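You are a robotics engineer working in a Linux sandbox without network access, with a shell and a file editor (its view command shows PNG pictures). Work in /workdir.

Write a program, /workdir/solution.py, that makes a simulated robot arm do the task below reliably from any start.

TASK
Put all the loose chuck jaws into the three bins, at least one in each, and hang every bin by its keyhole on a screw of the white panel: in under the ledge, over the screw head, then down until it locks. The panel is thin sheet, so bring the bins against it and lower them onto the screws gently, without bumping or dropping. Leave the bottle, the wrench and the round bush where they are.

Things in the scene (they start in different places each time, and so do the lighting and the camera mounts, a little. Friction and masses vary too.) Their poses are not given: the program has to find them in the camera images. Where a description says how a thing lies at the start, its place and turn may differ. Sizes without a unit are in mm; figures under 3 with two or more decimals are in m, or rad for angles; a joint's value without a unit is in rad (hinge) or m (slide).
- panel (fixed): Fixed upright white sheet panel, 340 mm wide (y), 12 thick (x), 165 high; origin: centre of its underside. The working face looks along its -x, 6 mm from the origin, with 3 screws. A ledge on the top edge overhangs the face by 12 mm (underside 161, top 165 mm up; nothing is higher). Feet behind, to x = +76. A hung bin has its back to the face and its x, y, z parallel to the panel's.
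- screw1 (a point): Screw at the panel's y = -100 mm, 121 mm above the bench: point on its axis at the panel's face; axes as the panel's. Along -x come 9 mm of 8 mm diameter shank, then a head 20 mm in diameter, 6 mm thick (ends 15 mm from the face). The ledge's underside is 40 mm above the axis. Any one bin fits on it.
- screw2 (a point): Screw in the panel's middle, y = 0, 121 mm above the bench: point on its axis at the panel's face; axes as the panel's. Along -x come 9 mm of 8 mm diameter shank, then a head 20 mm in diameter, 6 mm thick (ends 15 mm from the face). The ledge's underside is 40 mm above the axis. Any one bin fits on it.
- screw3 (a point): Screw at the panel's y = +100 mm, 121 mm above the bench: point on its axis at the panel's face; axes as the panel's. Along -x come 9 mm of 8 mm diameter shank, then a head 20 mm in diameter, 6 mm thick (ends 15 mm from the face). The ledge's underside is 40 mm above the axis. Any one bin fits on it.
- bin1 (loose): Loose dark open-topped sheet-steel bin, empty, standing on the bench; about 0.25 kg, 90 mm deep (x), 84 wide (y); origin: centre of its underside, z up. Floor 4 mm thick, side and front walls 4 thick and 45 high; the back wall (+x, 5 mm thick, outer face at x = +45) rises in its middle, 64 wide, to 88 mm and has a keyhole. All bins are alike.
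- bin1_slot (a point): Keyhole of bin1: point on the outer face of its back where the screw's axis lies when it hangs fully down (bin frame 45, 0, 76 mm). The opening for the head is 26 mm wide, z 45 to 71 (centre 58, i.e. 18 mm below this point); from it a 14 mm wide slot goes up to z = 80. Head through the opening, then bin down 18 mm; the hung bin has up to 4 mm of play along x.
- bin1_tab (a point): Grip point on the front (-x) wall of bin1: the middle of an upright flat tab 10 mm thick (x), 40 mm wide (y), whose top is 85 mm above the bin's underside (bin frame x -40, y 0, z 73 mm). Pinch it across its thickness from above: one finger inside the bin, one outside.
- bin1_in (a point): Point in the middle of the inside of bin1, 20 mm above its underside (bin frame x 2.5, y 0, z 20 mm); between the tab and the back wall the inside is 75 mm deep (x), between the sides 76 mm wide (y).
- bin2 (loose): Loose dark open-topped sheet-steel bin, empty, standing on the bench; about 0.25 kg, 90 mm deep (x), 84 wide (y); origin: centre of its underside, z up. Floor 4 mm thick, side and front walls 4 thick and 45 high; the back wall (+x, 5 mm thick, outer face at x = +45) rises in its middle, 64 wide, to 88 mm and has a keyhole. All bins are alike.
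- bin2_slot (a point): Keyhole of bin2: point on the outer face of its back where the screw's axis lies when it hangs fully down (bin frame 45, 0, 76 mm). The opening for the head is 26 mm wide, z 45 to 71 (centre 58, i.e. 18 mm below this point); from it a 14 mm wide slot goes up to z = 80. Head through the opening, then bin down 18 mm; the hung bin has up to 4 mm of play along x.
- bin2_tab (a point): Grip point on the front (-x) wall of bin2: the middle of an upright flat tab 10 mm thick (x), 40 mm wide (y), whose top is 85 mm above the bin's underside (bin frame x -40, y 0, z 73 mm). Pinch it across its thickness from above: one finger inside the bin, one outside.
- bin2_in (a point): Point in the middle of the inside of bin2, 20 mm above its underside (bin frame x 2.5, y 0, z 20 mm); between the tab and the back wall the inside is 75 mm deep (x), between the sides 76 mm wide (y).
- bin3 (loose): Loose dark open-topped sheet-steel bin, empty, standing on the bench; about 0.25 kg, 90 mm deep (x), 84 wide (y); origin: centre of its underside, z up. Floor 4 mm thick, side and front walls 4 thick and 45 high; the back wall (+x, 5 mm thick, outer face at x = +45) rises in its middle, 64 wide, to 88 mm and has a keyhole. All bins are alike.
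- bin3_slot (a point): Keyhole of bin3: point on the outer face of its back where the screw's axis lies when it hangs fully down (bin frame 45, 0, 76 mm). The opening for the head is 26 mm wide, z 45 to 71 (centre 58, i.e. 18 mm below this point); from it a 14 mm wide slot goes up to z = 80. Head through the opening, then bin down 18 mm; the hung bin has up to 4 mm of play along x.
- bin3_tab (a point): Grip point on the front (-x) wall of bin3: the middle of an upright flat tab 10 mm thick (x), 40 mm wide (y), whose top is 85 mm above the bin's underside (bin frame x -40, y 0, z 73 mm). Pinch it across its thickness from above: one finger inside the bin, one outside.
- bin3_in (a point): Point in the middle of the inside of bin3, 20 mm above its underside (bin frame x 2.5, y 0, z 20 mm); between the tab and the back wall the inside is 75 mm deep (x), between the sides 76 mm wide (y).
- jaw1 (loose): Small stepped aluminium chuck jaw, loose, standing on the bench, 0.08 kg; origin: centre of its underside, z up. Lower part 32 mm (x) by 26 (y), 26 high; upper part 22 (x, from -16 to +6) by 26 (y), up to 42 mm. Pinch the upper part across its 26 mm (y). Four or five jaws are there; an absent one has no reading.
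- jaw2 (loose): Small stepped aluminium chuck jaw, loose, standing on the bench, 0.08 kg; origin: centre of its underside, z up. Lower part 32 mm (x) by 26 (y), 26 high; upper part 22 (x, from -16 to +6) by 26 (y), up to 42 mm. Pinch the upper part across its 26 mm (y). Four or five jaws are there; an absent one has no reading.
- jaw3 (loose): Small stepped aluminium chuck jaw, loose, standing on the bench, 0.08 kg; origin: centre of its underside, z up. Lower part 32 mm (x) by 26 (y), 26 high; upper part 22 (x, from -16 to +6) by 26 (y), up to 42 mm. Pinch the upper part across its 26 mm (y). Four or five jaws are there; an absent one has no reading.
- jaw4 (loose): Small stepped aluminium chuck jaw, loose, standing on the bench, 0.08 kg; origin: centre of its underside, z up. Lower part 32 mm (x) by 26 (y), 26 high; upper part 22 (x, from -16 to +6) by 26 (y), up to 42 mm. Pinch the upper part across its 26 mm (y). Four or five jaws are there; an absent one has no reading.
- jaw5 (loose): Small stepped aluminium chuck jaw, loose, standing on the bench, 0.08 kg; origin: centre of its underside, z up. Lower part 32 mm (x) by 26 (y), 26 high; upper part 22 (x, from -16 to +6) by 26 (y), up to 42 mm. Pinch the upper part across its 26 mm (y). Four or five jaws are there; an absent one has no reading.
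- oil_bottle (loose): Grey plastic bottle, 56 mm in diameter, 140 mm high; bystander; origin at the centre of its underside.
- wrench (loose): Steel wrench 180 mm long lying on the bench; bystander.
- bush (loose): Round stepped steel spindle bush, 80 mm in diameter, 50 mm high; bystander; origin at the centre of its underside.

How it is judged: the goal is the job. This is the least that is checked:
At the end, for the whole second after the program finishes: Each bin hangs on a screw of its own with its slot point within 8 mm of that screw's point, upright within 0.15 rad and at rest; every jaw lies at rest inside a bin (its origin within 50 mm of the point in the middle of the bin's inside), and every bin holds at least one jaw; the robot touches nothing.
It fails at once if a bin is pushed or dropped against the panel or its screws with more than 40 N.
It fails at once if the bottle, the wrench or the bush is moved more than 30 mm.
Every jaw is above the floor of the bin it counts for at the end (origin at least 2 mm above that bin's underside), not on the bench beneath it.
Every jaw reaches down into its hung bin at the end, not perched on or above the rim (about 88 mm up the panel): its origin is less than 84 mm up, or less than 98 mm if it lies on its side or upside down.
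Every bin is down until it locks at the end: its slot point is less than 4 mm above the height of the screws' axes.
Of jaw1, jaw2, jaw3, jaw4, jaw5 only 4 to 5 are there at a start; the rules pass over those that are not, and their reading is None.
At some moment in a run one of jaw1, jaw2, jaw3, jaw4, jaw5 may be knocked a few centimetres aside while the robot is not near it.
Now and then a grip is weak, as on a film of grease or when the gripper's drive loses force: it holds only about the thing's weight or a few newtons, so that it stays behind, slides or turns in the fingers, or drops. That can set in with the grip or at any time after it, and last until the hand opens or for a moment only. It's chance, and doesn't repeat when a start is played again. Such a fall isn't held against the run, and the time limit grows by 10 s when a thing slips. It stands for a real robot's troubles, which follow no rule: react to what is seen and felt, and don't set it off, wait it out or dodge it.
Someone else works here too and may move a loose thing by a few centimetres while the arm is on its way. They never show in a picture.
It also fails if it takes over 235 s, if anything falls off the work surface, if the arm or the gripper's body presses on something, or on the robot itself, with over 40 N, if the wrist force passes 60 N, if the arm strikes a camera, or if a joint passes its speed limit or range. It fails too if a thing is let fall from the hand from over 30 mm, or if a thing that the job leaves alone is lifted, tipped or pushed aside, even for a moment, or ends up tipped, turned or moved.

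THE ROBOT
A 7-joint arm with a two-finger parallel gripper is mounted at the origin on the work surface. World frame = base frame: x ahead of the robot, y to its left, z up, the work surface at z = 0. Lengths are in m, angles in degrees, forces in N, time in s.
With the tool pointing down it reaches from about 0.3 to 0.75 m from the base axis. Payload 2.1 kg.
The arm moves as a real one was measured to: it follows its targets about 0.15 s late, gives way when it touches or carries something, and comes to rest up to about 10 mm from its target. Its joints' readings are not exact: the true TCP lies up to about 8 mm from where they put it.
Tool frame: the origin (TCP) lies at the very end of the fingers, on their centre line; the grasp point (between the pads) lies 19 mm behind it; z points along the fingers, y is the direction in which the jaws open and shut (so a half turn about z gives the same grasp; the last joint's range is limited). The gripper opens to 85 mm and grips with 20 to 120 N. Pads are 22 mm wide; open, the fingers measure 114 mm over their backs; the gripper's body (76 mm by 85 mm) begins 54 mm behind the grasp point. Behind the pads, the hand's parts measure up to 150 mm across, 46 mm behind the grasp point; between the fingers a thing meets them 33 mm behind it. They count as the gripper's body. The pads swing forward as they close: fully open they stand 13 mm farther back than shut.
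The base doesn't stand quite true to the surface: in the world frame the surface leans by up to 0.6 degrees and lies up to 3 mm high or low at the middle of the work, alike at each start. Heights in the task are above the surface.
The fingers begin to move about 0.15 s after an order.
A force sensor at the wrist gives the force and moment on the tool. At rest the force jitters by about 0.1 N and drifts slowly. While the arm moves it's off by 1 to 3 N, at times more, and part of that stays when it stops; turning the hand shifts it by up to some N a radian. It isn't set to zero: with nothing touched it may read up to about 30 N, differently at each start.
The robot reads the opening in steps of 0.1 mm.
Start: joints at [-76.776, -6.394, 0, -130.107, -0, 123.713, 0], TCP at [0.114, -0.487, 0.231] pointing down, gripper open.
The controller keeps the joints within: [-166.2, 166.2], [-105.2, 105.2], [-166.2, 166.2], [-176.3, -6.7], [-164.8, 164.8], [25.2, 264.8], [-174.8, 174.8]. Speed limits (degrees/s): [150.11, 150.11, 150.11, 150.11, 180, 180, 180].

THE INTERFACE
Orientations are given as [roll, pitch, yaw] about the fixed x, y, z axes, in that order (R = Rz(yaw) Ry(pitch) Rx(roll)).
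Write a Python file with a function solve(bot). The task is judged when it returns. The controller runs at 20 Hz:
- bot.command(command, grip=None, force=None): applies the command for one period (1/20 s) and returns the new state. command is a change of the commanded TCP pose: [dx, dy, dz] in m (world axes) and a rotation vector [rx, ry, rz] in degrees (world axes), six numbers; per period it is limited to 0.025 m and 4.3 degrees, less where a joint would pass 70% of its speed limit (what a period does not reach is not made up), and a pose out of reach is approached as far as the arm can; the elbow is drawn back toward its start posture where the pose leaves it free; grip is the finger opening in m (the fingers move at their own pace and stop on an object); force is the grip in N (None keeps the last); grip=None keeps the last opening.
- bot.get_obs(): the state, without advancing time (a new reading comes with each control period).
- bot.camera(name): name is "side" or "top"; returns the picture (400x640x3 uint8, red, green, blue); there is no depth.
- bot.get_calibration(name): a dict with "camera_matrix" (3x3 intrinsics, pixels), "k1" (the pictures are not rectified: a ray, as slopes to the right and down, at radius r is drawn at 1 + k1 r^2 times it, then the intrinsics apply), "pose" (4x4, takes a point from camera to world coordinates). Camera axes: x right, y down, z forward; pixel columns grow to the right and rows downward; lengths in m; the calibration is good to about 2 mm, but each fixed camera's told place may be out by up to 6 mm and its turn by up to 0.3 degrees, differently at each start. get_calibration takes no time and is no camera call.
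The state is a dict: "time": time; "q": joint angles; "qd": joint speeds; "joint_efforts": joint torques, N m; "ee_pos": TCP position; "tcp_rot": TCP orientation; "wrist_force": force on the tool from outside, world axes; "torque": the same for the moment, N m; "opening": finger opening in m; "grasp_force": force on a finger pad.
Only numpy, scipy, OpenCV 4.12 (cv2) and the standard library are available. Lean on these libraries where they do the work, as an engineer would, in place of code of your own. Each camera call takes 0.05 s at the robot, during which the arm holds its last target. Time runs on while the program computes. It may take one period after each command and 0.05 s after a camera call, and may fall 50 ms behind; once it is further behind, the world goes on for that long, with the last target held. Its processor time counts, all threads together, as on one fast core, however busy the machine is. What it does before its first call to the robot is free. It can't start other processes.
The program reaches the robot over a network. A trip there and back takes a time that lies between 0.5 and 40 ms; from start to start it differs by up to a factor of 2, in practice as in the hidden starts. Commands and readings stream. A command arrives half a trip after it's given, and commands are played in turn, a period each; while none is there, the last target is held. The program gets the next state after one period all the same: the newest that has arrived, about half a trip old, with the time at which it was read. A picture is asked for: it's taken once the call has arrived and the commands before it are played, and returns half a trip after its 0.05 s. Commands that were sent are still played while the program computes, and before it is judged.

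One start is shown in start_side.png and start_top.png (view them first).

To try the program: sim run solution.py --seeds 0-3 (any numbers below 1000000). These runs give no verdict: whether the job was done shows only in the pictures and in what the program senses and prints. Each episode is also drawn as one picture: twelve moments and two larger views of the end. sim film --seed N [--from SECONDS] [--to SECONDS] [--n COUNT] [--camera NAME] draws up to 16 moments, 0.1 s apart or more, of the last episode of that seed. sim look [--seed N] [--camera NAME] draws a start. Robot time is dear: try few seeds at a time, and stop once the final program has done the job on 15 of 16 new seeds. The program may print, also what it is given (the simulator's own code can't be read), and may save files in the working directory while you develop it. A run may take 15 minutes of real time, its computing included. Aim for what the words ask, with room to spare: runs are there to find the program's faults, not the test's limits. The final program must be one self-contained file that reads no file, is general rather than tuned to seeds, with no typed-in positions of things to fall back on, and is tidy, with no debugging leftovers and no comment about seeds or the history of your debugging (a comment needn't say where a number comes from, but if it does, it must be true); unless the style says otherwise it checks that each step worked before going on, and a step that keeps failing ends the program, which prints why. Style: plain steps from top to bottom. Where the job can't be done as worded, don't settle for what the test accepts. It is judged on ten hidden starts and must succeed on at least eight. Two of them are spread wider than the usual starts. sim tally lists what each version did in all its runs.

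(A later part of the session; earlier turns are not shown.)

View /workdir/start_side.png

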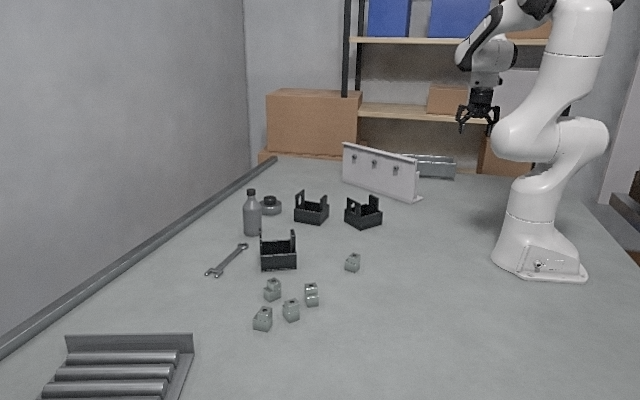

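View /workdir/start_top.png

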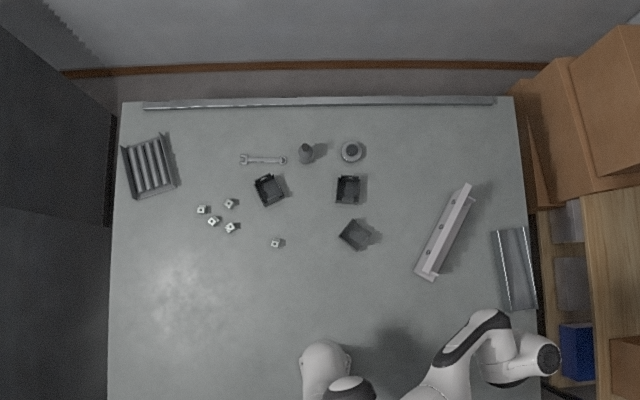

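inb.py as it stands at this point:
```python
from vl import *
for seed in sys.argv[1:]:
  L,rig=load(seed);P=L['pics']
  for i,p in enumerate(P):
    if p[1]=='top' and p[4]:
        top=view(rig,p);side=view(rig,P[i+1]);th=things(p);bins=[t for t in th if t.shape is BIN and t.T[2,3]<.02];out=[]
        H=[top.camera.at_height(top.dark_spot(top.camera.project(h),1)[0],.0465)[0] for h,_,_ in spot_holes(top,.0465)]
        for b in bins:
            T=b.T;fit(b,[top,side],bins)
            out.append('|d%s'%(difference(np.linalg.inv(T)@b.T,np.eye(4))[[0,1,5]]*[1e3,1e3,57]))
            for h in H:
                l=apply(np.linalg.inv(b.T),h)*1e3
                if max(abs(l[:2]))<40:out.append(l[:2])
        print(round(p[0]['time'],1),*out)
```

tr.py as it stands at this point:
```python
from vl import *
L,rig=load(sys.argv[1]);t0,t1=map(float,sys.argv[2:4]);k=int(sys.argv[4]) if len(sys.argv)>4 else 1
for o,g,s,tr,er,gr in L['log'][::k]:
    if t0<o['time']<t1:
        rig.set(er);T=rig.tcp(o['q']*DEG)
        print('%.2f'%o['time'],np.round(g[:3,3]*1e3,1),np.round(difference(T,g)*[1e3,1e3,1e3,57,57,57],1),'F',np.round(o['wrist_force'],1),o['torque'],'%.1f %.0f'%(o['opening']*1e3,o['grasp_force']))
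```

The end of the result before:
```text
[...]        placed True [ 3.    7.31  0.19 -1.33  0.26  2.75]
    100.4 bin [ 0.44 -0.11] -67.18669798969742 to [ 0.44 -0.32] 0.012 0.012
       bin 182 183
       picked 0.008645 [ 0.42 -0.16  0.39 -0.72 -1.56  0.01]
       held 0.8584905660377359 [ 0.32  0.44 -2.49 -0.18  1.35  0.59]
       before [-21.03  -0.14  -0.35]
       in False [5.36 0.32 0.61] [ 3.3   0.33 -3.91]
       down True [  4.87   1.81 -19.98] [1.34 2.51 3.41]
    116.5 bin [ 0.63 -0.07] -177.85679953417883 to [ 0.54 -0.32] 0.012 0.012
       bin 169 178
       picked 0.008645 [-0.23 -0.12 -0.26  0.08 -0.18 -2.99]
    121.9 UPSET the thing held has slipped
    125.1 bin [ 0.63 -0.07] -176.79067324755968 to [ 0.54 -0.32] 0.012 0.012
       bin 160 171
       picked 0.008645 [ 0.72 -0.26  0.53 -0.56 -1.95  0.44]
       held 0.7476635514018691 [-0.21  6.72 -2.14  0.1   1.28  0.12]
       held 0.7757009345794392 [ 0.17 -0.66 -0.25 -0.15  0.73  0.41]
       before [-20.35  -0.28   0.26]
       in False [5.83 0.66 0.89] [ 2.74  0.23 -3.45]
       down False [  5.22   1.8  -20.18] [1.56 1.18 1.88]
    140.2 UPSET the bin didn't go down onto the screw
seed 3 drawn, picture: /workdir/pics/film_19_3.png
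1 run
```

```bash
cd /workdir; python3 inb.py 0 3; python3 tr.py 0 25.5 27.5; python3 tr.py 0 85.5 91 2;  python3 tr.py 0 115.5 117.5; python3 tr.py 3 120.5 122.5; python3 tr.py 3 134 141 3
```

View /workdir/pics/film_20_0.png

```text
21.2 |d[-0.01  0.03  0.08] |d[-0.03 -0.05  0.07] |d[0.02 0.   0.03]
29.6 |d[ 0.06 -0.01 -0.02] |d[-0.07  0.04  0.1 ] |d[-0.04 -0.04  0.01]
44.1 |d[ 0.11 -0.04  0.06] [18.12 -3.03] |d[-0.16  0.03  0.07] |d[-0.03 -0.01  0.02]
59.4 |d[-0.1   0.03 -0.05] [18.14 -3.05] |d[ 0.06  0.01 -0.06] [-13.53   0.98] |d[-0.01 -0.01  0.05]
76.1 |d[-0.01 -0.01  0.01] [18.2  -3.02] |d[ 0.02 -0.    0.09] [-13.3    0.98] [15.04  1.59] |d[ 0.03  0.02 -0.04]
92.5 |d[-0.02  0.01 -0.02] [18.13 -3.06] |d[-0.1  -0.07 -0.04]
111.0 |d[0.05 0.   0.02] [18.07 -3.09]
119.9 |d[-0.3  -0.77  0.64] [17.73 -2.84]
138.6
21.2 |d[-0.01 -0.02 -0.  ] |d[-0.03  0.05 -0.01] |d[ 0.08  3.51 -1.26]
37.6 |d[-2.   -0.21  0.47] [-21.62   7.69] |d[ 0.01 -0.08  0.08] |d[-0.03 -0.02  0.04]
54.8 |d[ 0.17 -0.01  0.02] [-21.69   7.79] [14.74  2.79] |d[ 0.01  0.09 -0.15] |d[ 0.04  0.06 -0.02]
69.7 |d[ 0.04  0.01 -0.01] [-21.77   7.84] [14.69  2.81] |d[ 0.21 -0.05  0.17] [16.08 -4.29] |d[ 0.   -0.03 -0.03]
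84.8 |d[ 0.1  -0.03  0.01] [-21.85   7.86] [14.55  2.82] |d[-1.42 -0.04  0.52] [15.87 -3.81] [-13.64  -4.39] |d[-0.    0.02 -0.01]
100.0 |d[-0.22  0.04 -0.01] [-21.54   7.77] [14.83  2.79] |d[-0.04 -0.02  0.04] [15.92 -3.82] [-13.64  -4.38] |d[ 2.15 -0.43 -0.02] [19.99  2.07]
116.2 |d[ 0.02  0.02 -0.07] [15.89 -3.81] [-13.66  -4.45] |d[ 0.   -0.03 -0.05] [20.    2.21]
124.7 |d[-0.03  0.02 -0.01] [19.95  2.11] |d[-7.58  1.77  1.06] [15.57 -5.29] [-13.53  -4.25]
25.53 [321.8 378.8  26.9] [ 0.2  0.2  2.7 -0.   0.1 -0. ] F [  2.8   7.1 -12.3] [0.24 0.01 0.05] 40.0 0
25.58 [321.8 378.8  24.9] [ 0.2  0.2  2.4 -0.   0.1 -0. ] F [  3.1   7.  -12.7] [0.21 0.01 0.05] 40.0 0
25.63 [321.8 378.8  23. ] [ 0.2  0.1  2.3  0.   0.1 -0. ] F [  2.5   7.1 -12.3] [0.22 0.01 0.05] 40.0 0
25.68 [321.8 378.8  23. ] [ 0.1  0.   0.4  0.   0.1 -0. ] F [  2.    7.3 -12.1] [0.23 0.   0.06] 40.0 0
25.73 [321.8 378.8  23. ] [ 0.2 -0.  -1.2  0.   0.  -0. ] F [  2.    7.5 -12.5] [0.22 0.01 0.05] 40.0 0
25.78 [321.8 378.8  23. ] [ 0.1 -0.1 -1.8  0.   0.  -0. ] F [  2.2   6.9 -12.6] [0.15 0.08 0.05] 40.0 0
25.83 [321.8 378.8  23. ] [ 0.2  0.  -1.4  0.1 -0.  -0. ] F [  2.6   7.1 -12. ] [0.21 0.01 0.05] 40.0 0
25.88 [321.8 378.8  23. ] [ 0.4  0.4 -0.9  0.1 -0.1 -0. ] F [  2.6   7.3 -12.2] [0.22 0.02 0.05] 40.0 0
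25.93 [321.8 378.8  23. ] [ 0.5  0.6 -0.3  0.1 -0.1  0. ] F [  2.7   7.2 -12.1] [0.22 0.02 0.05] 40.0 0
25.98 [321.8 378.8  23. ] [ 0.4  0.7  0.1  0.1 -0.1  0. ] F [  2.5   7.4 -12. ] [0.22 0.02 0.04] 40.0 0
26.03 [321.8 378.8  23. ] [ 0.3  0.7  0.4  0.1 -0.1  0. ] F [  2.6   7.2 -12. ] [0.22 0.01 0.04] 40.0 0
26.08 [321.8 378.8  23. ] [ 0.3  0.6  0.6  0.1 -0.1  0. ] F [  2.5   7.3 -11.8] [0.22 0.02 0.04] 40.0 0
26.13 [321.8 378.8  23. ] [ 0.3  0.5  0.6  0.1 -0.1  0. ] F [  2.6   7.2 -12.5] [0.21 0.03 0.05] 40.0 0
26.18 [321.8 378.8  23. ] [ 0.4  0.5  0.6  0.1 -0.1  0. ] F [  2.6   7.3 -12.4] [0.22 0.02 0.05] 35.2 0
26.23 [321.8 378.8  23. ] [ 0.4  0.3  0.5  0.  -0.1  0. ] F [  2.2   6.6 -12.6] [0.11 0.1  0.05] 27.9 0
26.28 [321.8 378.8  23. ] [ 0.7  0.6  1.   0.1 -0.1  0. ] F [  2.8   7.7 -12. ] [0.22 0.01 0.05] 25.1 39
26.33 [321.8 378.8  23. ] [ 0.6  0.4  0.9  0.1 -0.1  0. ] F [  2.8   7.3 -13.2] [0.24 0.01 0.05] 25.1 39
26.38 [321.8 378.8  23. ] [ 0.4  0.2  0.8  0.  -0.1  0. ] F [  2.5   7.1 -12.5] [0.2  0.07 0.05] 25.1 39
26.43 [321.8 378.8  25.4] [ 0.4  0.1 -1.7  0.  -0.1  0. ] F [  2.6   7.1 -11. ] [0.18 0.05 0.04] 25.1 40
26.48 [321.8 378.8  30.3] [ 0.5  0.2 -6.5  0.  -0.1  0. ] F [  2.6   7.1 -11.6] [0.2  0.01 0.05] 25.1 40
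26.53 [321.8 378.8  37.6] [  0.7   0.4 -13.1   0.1  -0.2   0. ] F [  2.7   7.4 -14.9] [0.23 0.03 0.05] 25.7 13
26.58 [321.8 378.8  47.3] [  1.    0.6 -19.9   0.1  -0.2   0. ] F [  2.6   6.9 -14.9] [0.21 0.03 0.05] 25.8 9
26.63 [321.8 378.8  59.4] [  1.6   0.9 -26.2   0.1  -0.3   0. ] F [  2.1   8.  -15. ] [0.23 0.03 0.04] 25.8 9
26.68 [321.8 378.8  74. ] [  2.3   1.  -31.5   0.1  -0.4   0. ] F [  2.2   8.  -15. ] [0.22 0.04 0.05] 25.8 8
26.73 [321.8 378.8  88.6] [  3.2   1.2 -33.5   0.   -0.5   0. ] F [  2.1   6.5 -15.1] [0.22 0.04 0.05] 25.8 6
26.78 [321.8 378.8 100.7] [  4.1   1.3 -29.8  -0.   -0.6  -0.1] F [  1.9   6.9 -14. ] [0.26 0.01 0.05] 23.4 0
26.83 [321.8 378.8 110.4] [  4.5   0.9 -21.7  -0.1  -0.7  -0.2] F [  1.    8.  -12.6] [ 0.28 -0.02  0.06] 15.3 0
26.88 [326.2 379.7  88.7] [-0.7 -1.4 16.8 -0.1 -0.  -0.1] F [  2.4   8.4 -10.6] [ 0.24 -0.01  0.05] 7.3 0
26.93 [326.2 379.7  88.7] [-2.1 -3.2 30.2 -0.1 -0.  -0.1] F [ 2.4  7.1 -8.8] [0.16 0.1  0.05] 0.5 0
26.98 [326.2 379.7  88.7] [-2.3 -3.8 37.1  0.1 -0.3 -0.1] F [ 2.6  7.5 -5.4] [ 0.42 -0.13  0.05] 0.0 0
27.03 [326.2 379.7  88.7] [-3.1 -4.6 34.6  0.2 -0.3 -0.1] F [ 2.3  7.  -7.5] [0.23 0.03 0.06] 4.8 0
27.08 [326.2 379.7  88.7] [-4.1 -5.8 25.1  0.2 -0.2 -0.1] F [  3.2   6.4 -10.6] [0.19 0.08 0.04] 12.1 0
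27.13 [326.2 379.7  88.7] [-4.7 -6.7 13.5  0.  -0.1 -0.1] F [  2.4   6.6 -12.9] [0.15 0.1  0.05] 18.6 0
27.18 [326.2 379.7  88.7] [-4.3 -6.6  3.3 -0.1  0.1 -0.1] F [  1.7   6.3 -13.4] [0.17 0.06 0.05] 21.1 0
27.23 [326.2 379.7  88.7] [-2.9 -5.1 -3.8 -0.1  0.2 -0.1] F [  2.6   7.1 -14.6] [0.21 0.05 0.05] 23.1 0
27.28 [326.2 379.7  88.7] [-1.2 -3.  -7.7 -0.1  0.2 -0.1] F [  3.2   7.1 -14.4] [0.23 0.01 0.05] 25.1 0
27.33 [326.2 379.7  88.7] [ 0.5 -0.9 -8.7  0.   0.2 -0.1] F [  2.8   7.4 -14. ] [0.17 0.06 0.05] 29.3 0
27.38 [326.2 379.7  88.7] [ 1.9  1.  -7.9  0.1  0.1 -0.1] F [  3.    7.7 -13.5] [ 0.28 -0.02  0.05] 29.9 0
27.43 [326.2 379.7  88.7] [ 2.6  2.3 -6.1  0.2 -0.  -0.1] F [  2.8   7.3 -12.3] [0.25 0.01 0.04] 30.1 0
27.48 [326.2 379.7  88.7] [ 2.6  2.8 -4.2  0.2 -0.  -0. ] F [  2.9   8.  -11.8] [0.26 0.   0.05] 30.1 0
85.58 [ 383.3 -217.2  120.4] [ 0.2  0.7 -0.7 -0.   0.1  0. ] F [  2.3   7.2 -16.2] [ 0.37 -0.02  0.05] 8.6 81
85.68 [ 382.8 -218.   120.4] [ 0.5  0.5 -0.1 -0.1  0.   0. ] F [  2.2   7.2 -16.2] [ 0.4  -0.    0.05] 8.6 81
85.78 [ 382.2 -218.8  120.4] [ 0.9  0.5  0.4 -0.1 -0.   0. ] F [  2.3   7.3 -15.8] [ 0.39 -0.02  0.04] 8.6 81
85.88 [ 381.6 -219.7  120.4] [ 0.9  0.6  0.4 -0.1 -0.   0.1] F [  2.4   7.3 -16.3] [ 0.39 -0.03  0.04] 8.6 81
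85.98 [ 381.  -220.5  120.4] [ 0.6  0.7  0.1 -0.   0.   0.1] F [  2.4   7.3 -16. ] [ 0.38 -0.02  0.04] 8.6 81
86.08 [ 380.5 -221.3  120.4] [ 0.4  0.8 -0.1 -0.   0.   0. ] F [  2.2   7.3 -16.3] [ 0.39 -0.01  0.03] 8.6 81
86.18 [ 379.9 -222.1  120.4] [ 0.5  0.8 -0.1 -0.   0.   0. ] F [  2.2   7.4 -16.3] [ 0.4  -0.01  0.04] 8.6 81
86.28 [ 379.3 -222.9  120.4] [ 0.6  0.7 -0.1 -0.   0.   0.1] F [  2.5   7.2 -16.1] [ 0.39 -0.02  0.05] 8.6 81
86.38 [ 378.8 -223.8  120.4] [ 0.6  0.7 -0.1 -0.   0.   0.1] F [  2.5   7.3 -15.9] [ 0.38 -0.04  0.04] 8.6 81
86.48 [ 378.2 -224.6  120.4] [ 0.6  0.7 -0.2  0.   0.   0. ] F [  2.4   7.2 -16.1] [ 0.37 -0.04  0.03] 8.6 81
86.58 [ 377.6 -225.4  120.4] [ 0.3  0.9 -0.4  0.   0.1 -0. ] F [  2.5   7.2 -16.1] [ 0.39 -0.03  0.04] 8.6 81
86.68 [ 377.1 -226.2  120.4] [ 0.1  1.1 -0.4  0.   0.1 -0. ] F [  2.3   7.2 -16.2] [ 0.39 -0.02  0.03] 8.6 81
86.78 [ 376.5 -227.   120.4] [ 0.6  1.6  0.1  0.   0.  -0. ] F [  2.6   8.2 -15.9] [ 0.68 -0.19 -0.02] 8.6 81
86.88 [ 375.9 -227.9  120.4] [ 1.1  2.4  0.   0.1 -0.  -0. ] F [  3.3   8.9 -15.7] [ 0.9  -0.37 -0.02] 8.6 81
86.98 [ 375.3 -228.7  120.4] [ 1.6  3.1  0.1  0.1 -0.   0. ] F [  4.    9.5 -15.4] [ 1.1  -0.58 -0.04] 8.6 81
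87.08 [ 375.3 -228.7  120.4] [ 1.6  3.   0.1  0.1 -0.   0. ] F [  4.3  10.4 -15.3] [ 1.4  -0.69 -0.09] 8.6 81
87.18 [ 375.5 -228.4  120.4] [ 1.4  2.7  0.1  0.1 -0.   0.1] F [  4.2  10.5 -15.4] [ 1.45 -0.63 -0.12] 8.6 81
87.28 [ 376.  -227.7  120.4] [ 0.9  2.   0.1  0.1 -0.   0.1] F [  3.8  10.1 -15.7] [ 1.31 -0.52 -0.09] 8.6 81
87.38 [ 376.  -227.7  120.4] [ 0.9  1.9  0.1  0.1 -0.   0.1] F [  4.4  10.8 -15.5] [ 1.53 -0.71 -0.12] 8.6 81
87.48 [ 376.  -227.7  120.4] [ 0.9  2.   0.1  0.1 -0.   0.1] F [  4.2  10.5 -15.8] [ 1.45 -0.64 -0.11] 8.6 81
87.58 [ 376.  -227.7  119.4] [ 0.8  2.   1.1  0.1 -0.   0.1] F [  4.4  10.7 -15.9] [ 1.55 -0.71 -0.13] 8.6 81
87.68 [ 376.  -227.7  118.4] [ 1.1  1.7  2.   0.  -0.1  0. ] F [  4.1  11.1 -15.5] [ 1.64 -0.58 -0.17] 8.6 81
87.78 [ 376.  -227.7  117.4] [ 1.6  1.3  2.2 -0.1 -0.3  0. ] F [  4.3  11.  -15.3] [ 1.63 -0.66 -0.15] 8.6 81
87.88 [ 376.  -227.7  116.4] [ 1.9  1.1  2.1 -0.1 -0.3  0. ] F [  5.   10.6 -14.9] [ 1.55 -0.92 -0.08] 8.6 81
87.98 [ 376.  -227.7  115.4] [ 1.6  1.5  2.1 -0.1 -0.2  0. ] F [  4.9  10.6 -15.2] [ 1.53 -0.95 -0.08] 8.6 81
88.08 [ 376.  -227.7  114.4] [ 1.4  1.6  2.2 -0.  -0.1  0. ] F [  5.6  10.8 -14.9] [ 1.61 -1.03 -0.1 ] 8.6 81
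88.18 [ 376.  -227.7  113.4] [ 1.5  1.5  2.2 -0.  -0.1  0.1] F [  5.   11.5 -15.2] [ 1.75 -0.75 -0.15] 8.6 82
88.28 [ 376.  -227.7  112.4] [ 2.2  1.   1.7 -0.1 -0.2  0. ] F [  5.1  11.3 -15.2] [ 1.82 -0.82 -0.16] 8.6 81
88.38 [ 376.  -227.7  111.4] [ 2.5  0.8  0.7 -0.1 -0.2 -0. ] F [  5.5  11.2 -15. ] [ 1.73 -1.05 -0.11] 8.6 81
88.48 [ 376.  -227.7  110.4] [ 2.   1.2  0.8 -0.  -0.1  0. ] F [  5.4  11.2 -15.1] [ 1.64 -1.15 -0.06] 8.6 81
88.58 [ 376.  -227.7  109.4] [ 2.   1.2  1.8 -0.  -0.1  0. ] F [  5.9  11.  -15.2] [ 1.62 -1.19 -0.05] 8.6 81
88.68 [ 376.  -227.7  108.4] [ 1.8  1.4  2.5 -0.  -0.1  0. ] F [  6.   11.  -15.2] [ 1.64 -1.17 -0.05] 8.6 81
88.78 [ 376.  -227.7  107.4] [ 1.8  1.4  2.5 -0.1 -0.2  0. ] F [  5.   11.2 -14.7] [ 1.82 -0.97 -0.13] 8.6 82
88.88 [ 376.  -227.7  106.4] [ 1.7  1.5  1.7 -0.2 -0.4  0. ] F [  5.2  11.4 -15.1] [ 1.77 -1.03 -0.12] 8.6 82
88.98 [ 376.  -227.7  105.4] [ 1.4  1.7  1.2 -0.1 -0.2  0.1] F [  5.1  11.4 -15. ] [ 1.74 -0.94 -0.12] 8.6 81
89.08 [ 376.  -227.7  104.4] [ 1.6  1.6  1.1 -0.  -0.1  0.1] F [  4.9  11.7 -14.9] [ 1.83 -0.93 -0.14] 8.6 81
89.18 [ 376.  -227.7  103.4] [1.6 1.6 0.9 0.  0.1 0.1] F [  5.6  11.4 -14.8] [ 1.75 -1.15 -0.11] 8.6 82
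89.28 [ 376.  -227.7  102.4] [1.5 1.7 1.3 0.  0.1 0.1] F [  5.   11.4 -14.6] [ 1.78 -0.88 -0.14] 8.6 81
89.38 [ 376.  -227.7  101.4] [ 1.4  1.7  1.6 -0.  -0.1  0. ] F [  5.2  11.5 -14.7] [ 1.81 -0.97 -0.12] 8.6 82
89.48 [ 376.  -227.7  100.4] [ 1.4  1.8  1.8 -0.1 -0.2  0. ] F [  5.   11.7 -14.7] [ 1.75 -0.97 -0.11] 8.6 82
89.58 [ 376.  -227.7   99.4] [ 1.5  1.9  2.1 -0.1 -0.2  0. ] F [  4.4  12.  -12. ] [ 1.73 -0.63 -0.2 ] 8.6 82
89.68 [ 376.  -227.7   98.4] [ 1.7  1.7  2.9 -0.1 -0.2  0. ] F [  3.6  13.  -10.6] [ 1.95 -0.32 -0.27] 8.6 82
89.78 [ 376.  -227.7   97.4] [ 1.8  1.8  3.8 -0.1 -0.2  0.1] F [ 3.9 12.9 -9.4] [ 1.87 -0.37 -0.26] 8.6 83
89.88 [ 376.  -227.7  101.2] [ 1.9  1.8 -0.1 -0.1 -0.2  0.1] F [ 3.9 13.2 -8.4] [ 1.96 -0.32 -0.27] 8.6 83
89.98 [ 376.  -227.7  101.2] [ 1.9  1.9 -0.2 -0.1 -0.2  0.1] F [ 4.4 12.6 -9.3] [ 1.78 -0.5  -0.23] 8.6 83
90.08 [ 376.  -227.7  101.2] [ 1.6  1.8 -0.2 -0.1 -0.1  0.1] F [  4.1   9.8 -12.7] [ 0.85 -0.46  0.03] 10.5 1
90.18 [ 376.  -227.7  101.2] [ 0.8  0.4 -0.1 -0.  -0.1  0.1] F [  4.5  11.3 -11.1] [ 1.3  -0.72  0.03] 14.5 3
90.28 [ 376.  -227.7  101.2] [ 0.  -0.6 -0.2 -0.  -0.1  0.1] F [  3.9   9.3 -12.4] [ 0.86 -0.51  0.03] 18.5 2
90.38 [ 376.  -227.7  101.2] [-1.1 -1.4 -0.3  0.   0.  -0.1] F [  1.9   7.6 -12.2] [0.24 0.06 0.03] 27.8 0
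90.48 [ 376.  -227.7  101.2] [-1.8 -2.3 -0.4  0.   0.  -0.2] F [  1.9   7.  -12.4] [0.24 0.07 0.05] 28.1 0
90.58 [ 376.  -227.7  105.4] [-1.8 -2.4 -4.6  0.   0.  -0.3] F [  1.9   7.1 -12.5] [0.25 0.08 0.04] 28.1 0
90.68 [ 376.  -227.7  115.1] [ -0.6  -2.4 -12.4   0.    0.   -0.2] F [  1.8   7.6 -13.3] [0.26 0.08 0.04] 28.1 0
90.78 [ 376.  -227.7  126.2] [  1.4  -2.8 -15.3   0.    0.1  -0.1] F [  2.3   6.7 -13.3] [0.24 0.03 0.04] 28.1 0
90.88 [ 376.  -227.7  137.3] [  2.3  -2.8 -13.5   0.    0.2  -0. ] F [  2.7   6.3 -13.2] [0.2  0.   0.05] 28.1 0
90.98 [ 376.  -227.7  147. ] [  0.7  -1.5 -10.2  -0.1   0.1  -0. ] F [  2.6   6.6 -12.6] [0.25 0.06 0.04] 28.1 0
115.55 [682.2 180.7  57. ] [ 0.4  0.3 -1.2  0.  -0.  -0.1] F [  5.5   6.  -12. ] [ 0.26 -0.18  0.07] 28.1 0
115.60 [682.2 180.7  57. ] [ 0.9  1.  -1.1  0.2 -0.  -0.1] F [  5.6   6.3 -12.2] [ 0.28 -0.2   0.06] 28.1 0
115.65 [682.2 180.7  57. ] [ 1.1  1.3 -0.8  0.3 -0.  -0.1] F [  5.7   6.  -11.9] [ 0.27 -0.2   0.08] 28.1 0
115.70 [682.2 180.7  57. ] [ 1.1  1.  -0.8  0.3 -0.  -0. ] F [  5.6   6.  -12.5] [ 0.27 -0.17  0.07] 28.1 0
115.75 [682.2 180.7  57. ] [ 1.2  0.7 -0.9  0.2 -0.  -0. ] F [  5.3   5.7 -12.1] [ 0.24 -0.17  0.07] 28.1 0
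115.80 [682.2 180.7  57. ] [ 1.3  0.2 -1.   0.1 -0.1 -0. ] F [  5.2   5.9 -12. ] [ 0.24 -0.16  0.07] 28.1 0
115.85 [682.2 180.7  57. ] [ 1.3  0.  -1.1  0.  -0.1 -0. ] F [  5.2   5.8 -12.4] [ 0.24 -0.17  0.08] 28.1 0
115.90 [682.2 180.7  57. ] [ 1.1 -0.3 -1.2 -0.1 -0.1  0. ] F [  5.5   6.  -12.3] [ 0.25 -0.17  0.07] 28.1 0
115.95 [682.2 180.7  57. ] [ 0.9 -0.2 -1.3 -0.2 -0.1  0. ] F [  5.3   6.  -12.2] [ 0.27 -0.17  0.08] 28.1 0
116.00 [682.2 180.7  57. ] [ 0.6  0.  -1.2 -0.2 -0.1  0. ] F [  5.3   6.4 -12.3] [ 0.25 -0.16  0.07] 28.1 0
116.05 [682.2 180.7  57. ] [ 0.1  0.4 -1.1 -0.1 -0.  -0. ] F [  5.1   5.9 -12.4] [ 0.27 -0.17  0.07] 28.1 0
116.10 [682.2 180.7  57. ] [-0.3  0.7 -0.9  0.   0.  -0. ] F [  5.7   6.1 -12.3] [ 0.26 -0.17  0.08] 28.1 0
116.15 [682.2 180.7  57. ] [-0.7  0.9 -0.6  0.1  0.1 -0.1] F [  5.4   6.  -12.1] [ 0.25 -0.17  0.07] 28.1 0
116.20 [682.2 180.7  57. ] [-1.   0.9 -0.3  0.2  0.1 -0. ] F [  5.2   6.1 -12.2] [ 0.26 -0.15  0.07] 28.1 0
116.25 [682.2 180.7  57. ] [-0.8  0.5 -0.1  0.2  0.1 -0. ] F [  5.4   5.9 -12.3] [ 0.26 -0.15  0.08] 28.1 0
116.30 [682.2 180.7  57. ] [-0.6  0.1 -0.1  0.1  0.1 -0. ] F [  5.3   5.8 -12.8] [ 0.25 -0.14  0.06] 28.1 0
116.35 [682.2 180.7  57. ] [-0.5 -0.6 -0.1  0.   0.  -0. ] F [  5.7   5.7 -12.5] [ 0.25 -0.18  0.07] 28.1 0
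116.40 [682.2 180.7  57. ] [-0.3 -1.  -0.1 -0.   0.  -0. ] F [  5.4   5.8 -12.4] [ 0.24 -0.17  0.07] 23.3 0
116.45 [682.2 180.7  57. ] [-0.2 -1.2 -0.1 -0.1 -0.  -0. ] F [  5.2   5.8 -12.4] [ 0.25 -0.17  0.07] 16.0 0
116.50 [682.2 180.7  57. ] [ 0.  -1.1  0.1 -0.2 -0.1 -0. ] F [ 3.8  5.5 -6.7] [0.06 0.13 0.13] 8.9 59
116.55 [682.2 180.7  57. ] [ 0.4 -0.8  0.4 -0.2 -0.1 -0. ] F [  5.4   6.  -15. ] [ 0.12 -0.21  0.07] 8.6 82
116.60 [682.2 180.7  57. ] [ 0.3 -0.6  0.2 -0.2 -0.1 -0. ] F [  5.4   5.7 -10.9] [-0.02 -0.34  0.09] 8.6 82
116.65 [682.2 180.7  57. ] [ 0.3 -0.5  0.2 -0.1 -0.1 -0. ] F [  5.3   5.9 -13.1] [ 0.07 -0.3   0.07] 8.6 82
116.70 [682.2 180.7  57. ] [ 0.2 -0.4  0.2 -0.1 -0.1 -0.1] F [  5.3   5.5 -12. ] [-0.01 -0.33  0.09] 8.6 82
116.75 [682.2 180.7  59.5] [ 0.2 -0.4 -2.3  0.  -0.  -0. ] F [  6.2   5.8 -14.7] [ 0.05 -0.44  0.09] 9.0 60
116.80 [682.2 180.7  64.4] [ 0.3 -0.3 -7.2  0.1 -0.  -0. ] F [  4.9   5.6 -13.9] [ 0.01 -0.22  0.07] 9.8 12
116.85 [682.2 180.7  71.9] [  1.1  -0.  -13.2   0.1  -0.1  -0. ] F [  4.8   6.1 -14.8] [ 0.21 -0.09  0.08] 9.8 9
116.90 [682.2 180.7  81.8] [  2.3   0.6 -18.7   0.2  -0.2  -0. ] F [  5.3   6.1 -14.5] [ 0.25 -0.11  0.07] 9.8 8
116.95 [682.2 180.7  94.2] [  3.6   1.1 -23.5   0.2  -0.4  -0. ] F [  5.    6.4 -14.9] [ 0.29 -0.11  0.07] 9.8 6
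117.00 [682.2 180.7 104.1] [  4.3   1.4 -22.5   0.1  -0.5  -0. ] F [  7.1   6.5 -14.5] [ 0.37 -0.08  0.07] 9.8 4
117.05 [682.2 180.7 111.6] [  4.4   1.3 -16.4   0.1  -0.5  -0. ] F [  5.9   7.1 -13.4] [ 0.28 -0.24  0.08] 4.8 0
117.10 [686.6 182.1  95.2] [-1.3 -0.6 13.7 -0.1  0.1 -0.1] F [  4.8   6.2 -10.3] [ 0.27 -0.16  0.07] 0.1 0
117.15 [686.6 182.1  95.2] [-3.2 -1.3 24.6 -0.1  0.2 -0.1] F [ 4.5  6.  -9. ] [ 0.24 -0.06  0.08] 0.0 0
117.20 [686.6 182.1  95.2] [-3.4 -1.5 29.3 -0.1  0.1 -0.2] F [ 5.1  6.1 -6.5] [ 0.29 -0.2   0.08] 0.0 0
117.25 [686.6 182.1  95.2] [-4.3 -1.9 25.6 -0.1  0.2 -0.2] F [ 5.1  5.9 -8.5] [ 0.24 -0.11  0.08] 4.0 0
117.30 [686.6 182.1  95.2] [-5.1 -2.3 16.6 -0.2  0.3 -0.2] F [  5.4   5.7 -11.7] [ 0.25 -0.13  0.06] 6.7 0
117.35 [686.6 182.1  95.2] [-5.1 -2.4  6.5 -0.2  0.4 -0.2] F [  4.3   6.2 -13.2] [ 0.24 -0.09  0.07] 8.6 0
117.40 [686.6 182.1  95.2] [-4.2 -2.2 -2.1 -0.2  0.4 -0.2] F [  5.    6.4 -15. ] [ 0.25 -0.13  0.08] 10.6 0
117.45 [686.6 182.1  95.2] [-2.6 -1.7 -7.3 -0.2  0.2 -0.1] F [  5.    5.8 -13.7] [ 0.25 -0.16  0.08] 12.6 0
120.52 [667.3 -65.6  59. ] [-0.8  0.1  3.9 -0.  -0.  -0.1] F [ 3.2 -0.3  0.3] [ 0.   -0.07  0.02] 28.1 0
120.57 [667.3 -65.6  57. ] [-0.9  0.2  4.2  0.  -0.  -0.2] F [ 3.4 -0.3  0.4] [-0.01 -0.08  0.04] 28.1 0
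120.62 [667.3 -65.6  57. ] [-0.9  0.1  2.5  0.  -0.  -0.2] F [ 3.4 -0.2  0.5] [-0.01 -0.08  0.03] 28.1 0
120.67 [667.3 -65.6  57. ] [-0.8 -0.1  0.7  0.  -0.  -0.2] F [ 3.8  0.1 -0. ] [-0.01 -0.08  0.03] 28.1 0
120.72 [667.3 -65.6  57. ] [-0.6 -0.4 -0.5 -0.   0.  -0.2] F [ 3.3  0.2 -0.6] [-0.02 -0.03  0.03] 28.1 0
120.77 [667.3 -65.6  57. ] [-0.1 -0.7 -0.6 -0.  -0.  -0.2] F [ 3.6 -0.1  0.2] [-0.01 -0.07  0.03] 28.1 0
120.82 [667.3 -65.6  57. ] [ 0.5 -0.8 -0.5 -0.1 -0.1 -0.2] F [ 3.6 -0.   0.5] [-0.02 -0.08  0.03] 28.1 0
120.87 [667.3 -65.6  57. ] [ 0.9 -0.9 -0.2 -0.1 -0.1 -0.2] F [3.6 0.2 0.5] [-0.01 -0.06  0.04] 28.1 0
120.92 [667.3 -65.6  57. ] [ 1.1 -0.7 -0.1 -0.1 -0.1 -0.2] F [3.4 0.  0.4] [-0.01 -0.07  0.02] 28.1 0
120.97 [667.3 -65.6  57. ] [ 1.1 -0.4 -0.1 -0.1 -0.1 -0.3] F [3.5 0.  0.1] [-0.   -0.07  0.03] 28.1 0
121.02 [667.3 -65.6  57. ] [ 1.  -0.1 -0.2 -0.  -0.1 -0.3] F [ 3.7 -0.1  0.2] [-0.01 -0.08  0.03] 28.1 0
121.07 [667.3 -65.6  57. ] [ 1.   0.2 -0.3  0.1 -0.1 -0.3] F [3.6 0.  0.2] [-0.   -0.07  0.04] 28.1 0
121.12 [667.3 -65.6  57. ] [ 0.8  0.3 -0.4  0.1 -0.1 -0.2] F [ 3.5 -0.1  0.1] [-0.01 -0.07  0.03] 28.1 0
121.17 [667.3 -65.6  57. ] [ 0.6  0.3 -0.6  0.1 -0.1 -0.2] F [ 3.3  0.2 -0.1] [-0.   -0.08  0.03] 28.1 0
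121.22 [667.3 -65.6  57. ] [ 0.3  0.1 -0.7  0.1 -0.  -0.2] F [ 3.3  0.  -0.1] [-0.   -0.07  0.03] 28.1 0
121.27 [667.3 -65.6  57. ] [ 0.1 -0.1 -0.7  0.1 -0.  -0.2] F [ 3.6  0.  -0.1] [-0.01 -0.07  0.03] 24.5 0
121.32 [667.3 -65.6  57. ] [-0.1 -0.3 -0.6  0.  -0.  -0.2] F [ 3.5 -0.1 -0.1] [-0.01 -0.06  0.04] 17.2 0
121.37 [667.3 -65.6  57. ] [-0.1 -0.4 -0.4 -0.  -0.  -0.2] F [2.3 1.3 2.3] [ 0.4   0.07 -0.18] 9.8 12
121.42 [667.3 -65.6  57. ] [ 0.  -0.3 -0.  -0.  -0.  -0.2] F [ 3.8 -0.2 -2.8] [-0.06 -0.31  0.04] 8.6 81
121.47 [667.3 -65.6  57. ] [-0.2 -0.2 -0.2 -0.  -0.  -0.2] F [ 3.  -0.1 -1.8] [-0.02 -0.04  0.04] 8.6 81
121.52 [667.3 -65.6  57. ] [-0.2 -0.2 -0.2 -0.  -0.  -0.2] F [ 3.2 -0.3 -0.4] [-0.04 -0.15  0.03] 8.6 81
121.57 [667.3 -65.6  57. ] [-0.2 -0.1 -0.3  0.  -0.  -0.2] F [ 3.7 -0.2 -1.4] [-0.11 -0.17  0.05] 8.6 81
121.62 [667.3 -65.6  59.5] [-0.2 -0.2 -2.7  0.  -0.  -0.2] F [ 3.6 -0.1  0.1] [-0.07 -0.17  0.02] 8.6 81
121.67 [667.3 -65.6  64.4] [-0.2 -0.1 -7.6  0.1 -0.  -0.2] F [ 3.6  0.  -3. ] [-0.05 -0.24  0.04] 9.2 47
121.72 [667.3 -65.6  71.9] [  0.5  -0.2 -14.    0.1  -0.1  -0.1] F [ 3.1  0.1 -5.1] [-0.   -0.02  0.03] 9.3 39
121.77 [667.3 -65.6  81.8] [  1.6  -0.4 -20.3   0.   -0.2  -0.1] F [ 2.9  0.6 -5.2] [-0.01 -0.06  0.02] 9.3 35
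121.82 [667.3 -65.6  94.2] [  3.   -0.8 -25.7  -0.   -0.3  -0.1] F [ 2.8  0.4 -3.4] [-0.01 -0.01  0.02] 9.3 28
121.87 [667.3 -65.6 104.1] [  4.   -1.1 -25.1  -0.1  -0.4  -0.1] F [ 3.8  0.2 -3. ] [-0.01  0.01  0.04] 9.3 19
121.92 [667.3 -65.6 111.6] [  4.6  -1.6 -19.1  -0.2  -0.5  -0.1] F [ 3.8  0.9 -1.9] [-0.02 -0.09  0.03] 4.9 0
121.97 [671.9 -67.2  92.4] [-0.7 -0.1 14.6 -0.  -0.  -0. ] F [4.3 0.2 1.4] [-0.01 -0.12  0.03] 0.3 0
122.02 [671.9 -67.2  92.4] [-2.7  0.2 26.8  0.   0.1 -0. ] F [3.4 0.7 4. ] [0.   0.04 0.03] 0.0 0
122.07 [671.9 -67.2  92.4] [-3.5  0.3 33.4 -0.  -0.  -0.1] F [ 4.5 -0.2  6.5] [-0.   -0.25  0.02] 0.0 0
122.12 [671.9 -67.2  92.4] [-4.9  0.2 31.  -0.   0.1 -0.1] F [ 4.5 -0.6  4.6] [-0.01 -0.08  0.02] 3.6 0
122.17 [671.9 -67.2  92.4] [-6.2 -0.  21.8 -0.1  0.2 -0.1] F [ 4.3 -0.5  2.5] [ 0.   -0.02  0.02] 6.7 0
122.22 [671.9 -67.2  92.4] [-6.8 -0.3 10.4 -0.1  0.3 -0.1] F [ 3.6 -1.1 -0.9] [0.   0.   0.03] 8.6 0
122.27 [671.9 -67.2  92.4] [-6.1 -0.6  0.4 -0.1  0.4 -0.1] F [ 4.  -1.1 -2.2] [ 0.   -0.04  0.03] 10.6 0
122.32 [671.9 -67.2  92.4] [-4.4 -0.9 -6.2 -0.1  0.3 -0.1] F [ 3.3 -0.7 -2. ] [-0.   -0.05  0.03] 12.6 0
122.37 [671.9 -67.2  92.4] [-0.3 -0.9 -6.  -0.2 -0.2 -0.1] F [ 4.4 -0.8  0.2] [-0.01 -0.19  0.03] 14.6 0
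122.42 [671.9 -67.2  92.4] [ 2.5 -0.9 -3.7 -0.2 -0.5 -0.1] F [ 3.9 -0.1  0.9] [ 0.01 -0.08  0.03] 18.5 0
122.47 [671.9 -67.2  92.4] [ 4.  -1.  -2.  -0.2 -0.6 -0.1] F [3.7 0.4 0.6] [ 0.01 -0.1   0.03] 25.8 0
134.01 [ 529.8 -210.   119.9] [ 0.4 -0.8 -0.5 -0.1  0.  -0.1] F [ 3.1  0.2 -3.7] [0.25 0.03 0.01] 8.6 81
134.16 [ 529.8 -210.   119.9] [-0.2 -0.7 -0.5 -0.1  0.1 -0. ] F [ 2.9  0.1 -3.8] [0.25 0.04 0.02] 8.6 81
134.31 [ 529.8 -210.   119.9] [-0.3 -0.7  0.  -0.2  0.  -0. ] F [ 2.9  0.1 -3.5] [0.25 0.05 0.  ] 8.6 81
134.46 [ 529.9 -211.5  119.9] [-0.3  0.8 -0.  -0.1 -0.   0. ] F [ 3.2  0.6 -3.8] [ 0.28  0.04 -0.  ] 8.6 81
134.61 [ 529.9 -213.   119.9] [-0.7  0.5  0.3 -0.1 -0.   0. ] F [ 2.7  0.2 -3.6] [ 0.24  0.05 -0.01] 8.6 81
134.76 [ 530.  -214.5  119.9] [-0.3  0.2  1.  -0.2 -0.1  0. ] F [ 2.7 -0.  -3.7] [0.23 0.04 0.  ] 8.6 81
134.91 [ 530.  -216.   119.9] [ 0.   0.5  0.8 -0.1  0.   0. ] F [ 2.9  0.5 -3.8] [ 0.25  0.07 -0.  ] 8.6 81
135.06 [ 530.1 -217.5  119.9] [0.7 0.6 0.1 0.  0.  0. ] F [ 3.5  0.2 -4. ] [ 0.21 -0.04  0.  ] 8.6 81
135.21 [ 530.1 -219.   119.9] [-0.   0.7 -0.1 -0.   0.  -0. ] F [ 2.9  0.3 -3.8] [0.26 0.07 0.01] 8.6 81
135.36 [ 530.1 -220.5  119.9] [-0.6  1.  -0.1 -0.   0.1 -0. ] F [ 2.9  0.2 -3.8] [ 0.25  0.04 -0.  ] 8.6 81
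135.51 [ 530.2 -222.   119.9] [-0.7  1.1  0.3 -0.1  0.   0.1] F [ 2.7  0.3 -3.7] [0.25 0.05 0.  ] 8.6 81
135.66 [ 530.2 -223.5  119.9] [ 0.4  0.9  0.7 -0.  -0.1  0. ] F [ 2.6  0.2 -3.6] [0.24 0.03 0.  ] 8.6 81
135.81 [ 530.3 -225.   119.9] [ 1.3  0.5 -0.  -0.1 -0.1 -0. ] F [ 3.2  0.  -3.6] [ 0.23  0.   -0.  ] 8.6 81
135.96 [ 530.3 -226.5  119.9] [ 0.5  0.7 -0.4 -0.1 -0.   0.1] F [ 3.   0.1 -3.7] [0.26 0.02 0.01] 8.6 81
136.11 [ 530.4 -228.   119.9] [-0.2  1.2 -0.4 -0.  -0.   0.1] F [ 3.1 -0.  -3.7] [0.24 0.03 0.01] 8.6 81
136.26 [ 530.4 -229.5  119.9] [-0.4  1.5  0.1 -0.   0.   0. ] F [ 3.1  0.4 -3.7] [0.25 0.03 0.01] 8.6 81
136.41 [ 530.5 -231.   119.9] [ 0.3  1.   1.1 -0.1 -0.1  0. ] F [ 3.3  0.4 -3.7] [0.24 0.03 0.01] 8.6 81
136.56 [ 530.5 -232.5  119.9] [ 1.   0.9  0.4 -0.1 -0.1  0.1] F [ 3.2  0.1 -3.7] [0.23 0.02 0.01] 8.6 81
136.71 [ 530.6 -234.   119.9] [ 0.4  1.4 -0.5  0.  -0.   0.1] F [ 3.3  0.4 -3.3] [ 0.21 -0.05  0.02] 8.6 81
136.86 [ 530.6 -235.5  119.9] [-0.2  1.5 -0.4 -0.   0.   0. ] F [ 2.8  0.3 -4.3] [0.25 0.03 0.01] 8.6 81
137.01 [ 530.7 -237.   119.9] [-0.   1.4  0.5 -0.1 -0.   0.1] F [ 3.1  0.1 -3.7] [0.24 0.04 0.01] 8.6 81
137.16 [ 530.7 -237.   119.9] [0.5 0.2 0.9 0.  0.  0.1] F [ 2.7  0.2 -3.5] [ 0.31  0.04 -0.  ] 8.6 81
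137.31 [ 530.6 -235.8  119.9] [ 0.5 -0.9 -0.2  0.1  0.1  0. ] F [ 2.8  0.3 -3.6] [ 0.25  0.04 -0.  ] 8.6 81
137.46 [ 530.6 -235.8  119.9] [-0.2 -0.6 -0.8  0.1  0.2  0. ] F [ 3.   0.1 -4. ] [0.23 0.05 0.  ] 8.6 81
137.61 [ 530.6 -235.8  118.9] [-0.6 -0.4  0.1  0.1  0.2  0. ] F [ 3.1  0.1 -3.9] [ 0.21  0.03 -0.  ] 8.6 81
137.76 [ 530.6 -235.8  117.4] [-1.6  0.1  0.6  0.1  0.2  0.1] F [ 3.1  0.2 -3.8] [ 0.24  0.04 -0.  ] 8.6 81
137.91 [ 530.6 -235.8  115.9] [-1.9  0.2  1.1  0.1  0.1  0.1] F [ 3.1  0.1 -3.4] [ 0.23  0.04 -0.01] 8.6 81
138.06 [ 530.6 -235.8  114.4] [-1.2  0.   2.   0.1  0.   0.1] F [ 3.  -0.1 -3.4] [ 0.23  0.04 -0.  ] 8.6 81
138.21 [ 530.6 -235.8  112.9] [-0.7  0.1  1.4  0.1  0.   0.1] F [ 2.8 -0.2 -3.6] [ 0.25  0.06 -0.  ] 8.6 81
138.36 [ 530.6 -235.8  111.4] [ 0.2  0.   0.7  0.1 -0.   0.1] F [ 3.2  0.1 -3.4] [0.24 0.01 0.  ] 8.6 81
138.51 [ 530.6 -235.8  109.9] [-0.   0.2  0.6  0.1  0.1  0.1] F [ 2.6  0.2 -3.4] [ 0.24  0.08 -0.  ] 8.6 81
138.66 [ 530.6 -235.8  108.4] [-0.2  0.4  1.4  0.1  0.   0.2] F [ 2.9  0.2 -3.6] [0.23 0.03 0.01] 8.6 81
138.81 [ 530.6 -235.8  106.9] [-0.3  0.6  1.5  0.1 -0.1  0.2] F [ 3.   0.2 -3.4] [0.22 0.04 0.01] 8.6 81
138.96 [ 530.6 -235.8  105.4] [-0.2  0.7  1.   0.1  0.   0.2] F [ 2.8  0.3 -3.7] [0.24 0.05 0.  ] 8.6 81
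139.11 [ 530.6 -235.8  103.9] [0.6 0.3 0.5 0.1 0.1 0.2] F [ 2.9  0.1 -3.6] [0.22 0.03 0.01] 8.6 81
139.26 [ 530.6 -235.8  102.4] [ 0.8  0.1  0.7  0.1 -0.1  0.2] F [ 3.  -0.1 -3.6] [0.22 0.06 0.02] 8.6 81
139.41 [ 530.6 -235.8  100.9] [-0.3  0.6  0.9  0.1 -0.   0.2] F [ 3.   0.  -3.6] [0.24 0.04 0.01] 8.6 81
139.56 [ 530.6 -235.8   99.4] [-0.7  0.8  1.9  0.1  0.   0.1] F [ 3.1  0.1 -3.5] [0.24 0.03 0.  ] 8.6 81
139.71 [ 530.6 -235.8   97.9] [ 0.5  0.2  2.1  0.  -0.1  0.1] F [ 2.5  0.6 -1.8] [ 0.07  0.12 -0.03] 8.6 81
139.86 [ 530.6 -235.8   96.4] [ 1.5 -0.4  3.3 -0.1 -0.3  0.1] F [2.7 0.4 0.1] [-0.02  0.11 -0.02] 8.6 82
140.01 [ 530.6 -235.8   94.9] [ 1.5 -0.3  4.7 -0.1 -0.3  0.1] F [2.7 0.4 1.3] [-0.09  0.05 -0.04] 8.6 82
140.16 [ 530.6 -235.8   94.9] [ 1.8 -0.4  4.6 -0.1 -0.4 -0. ] F [1.6 1.2 1.9] [ 0.1   0.36 -0.1 ] 8.6 82
```

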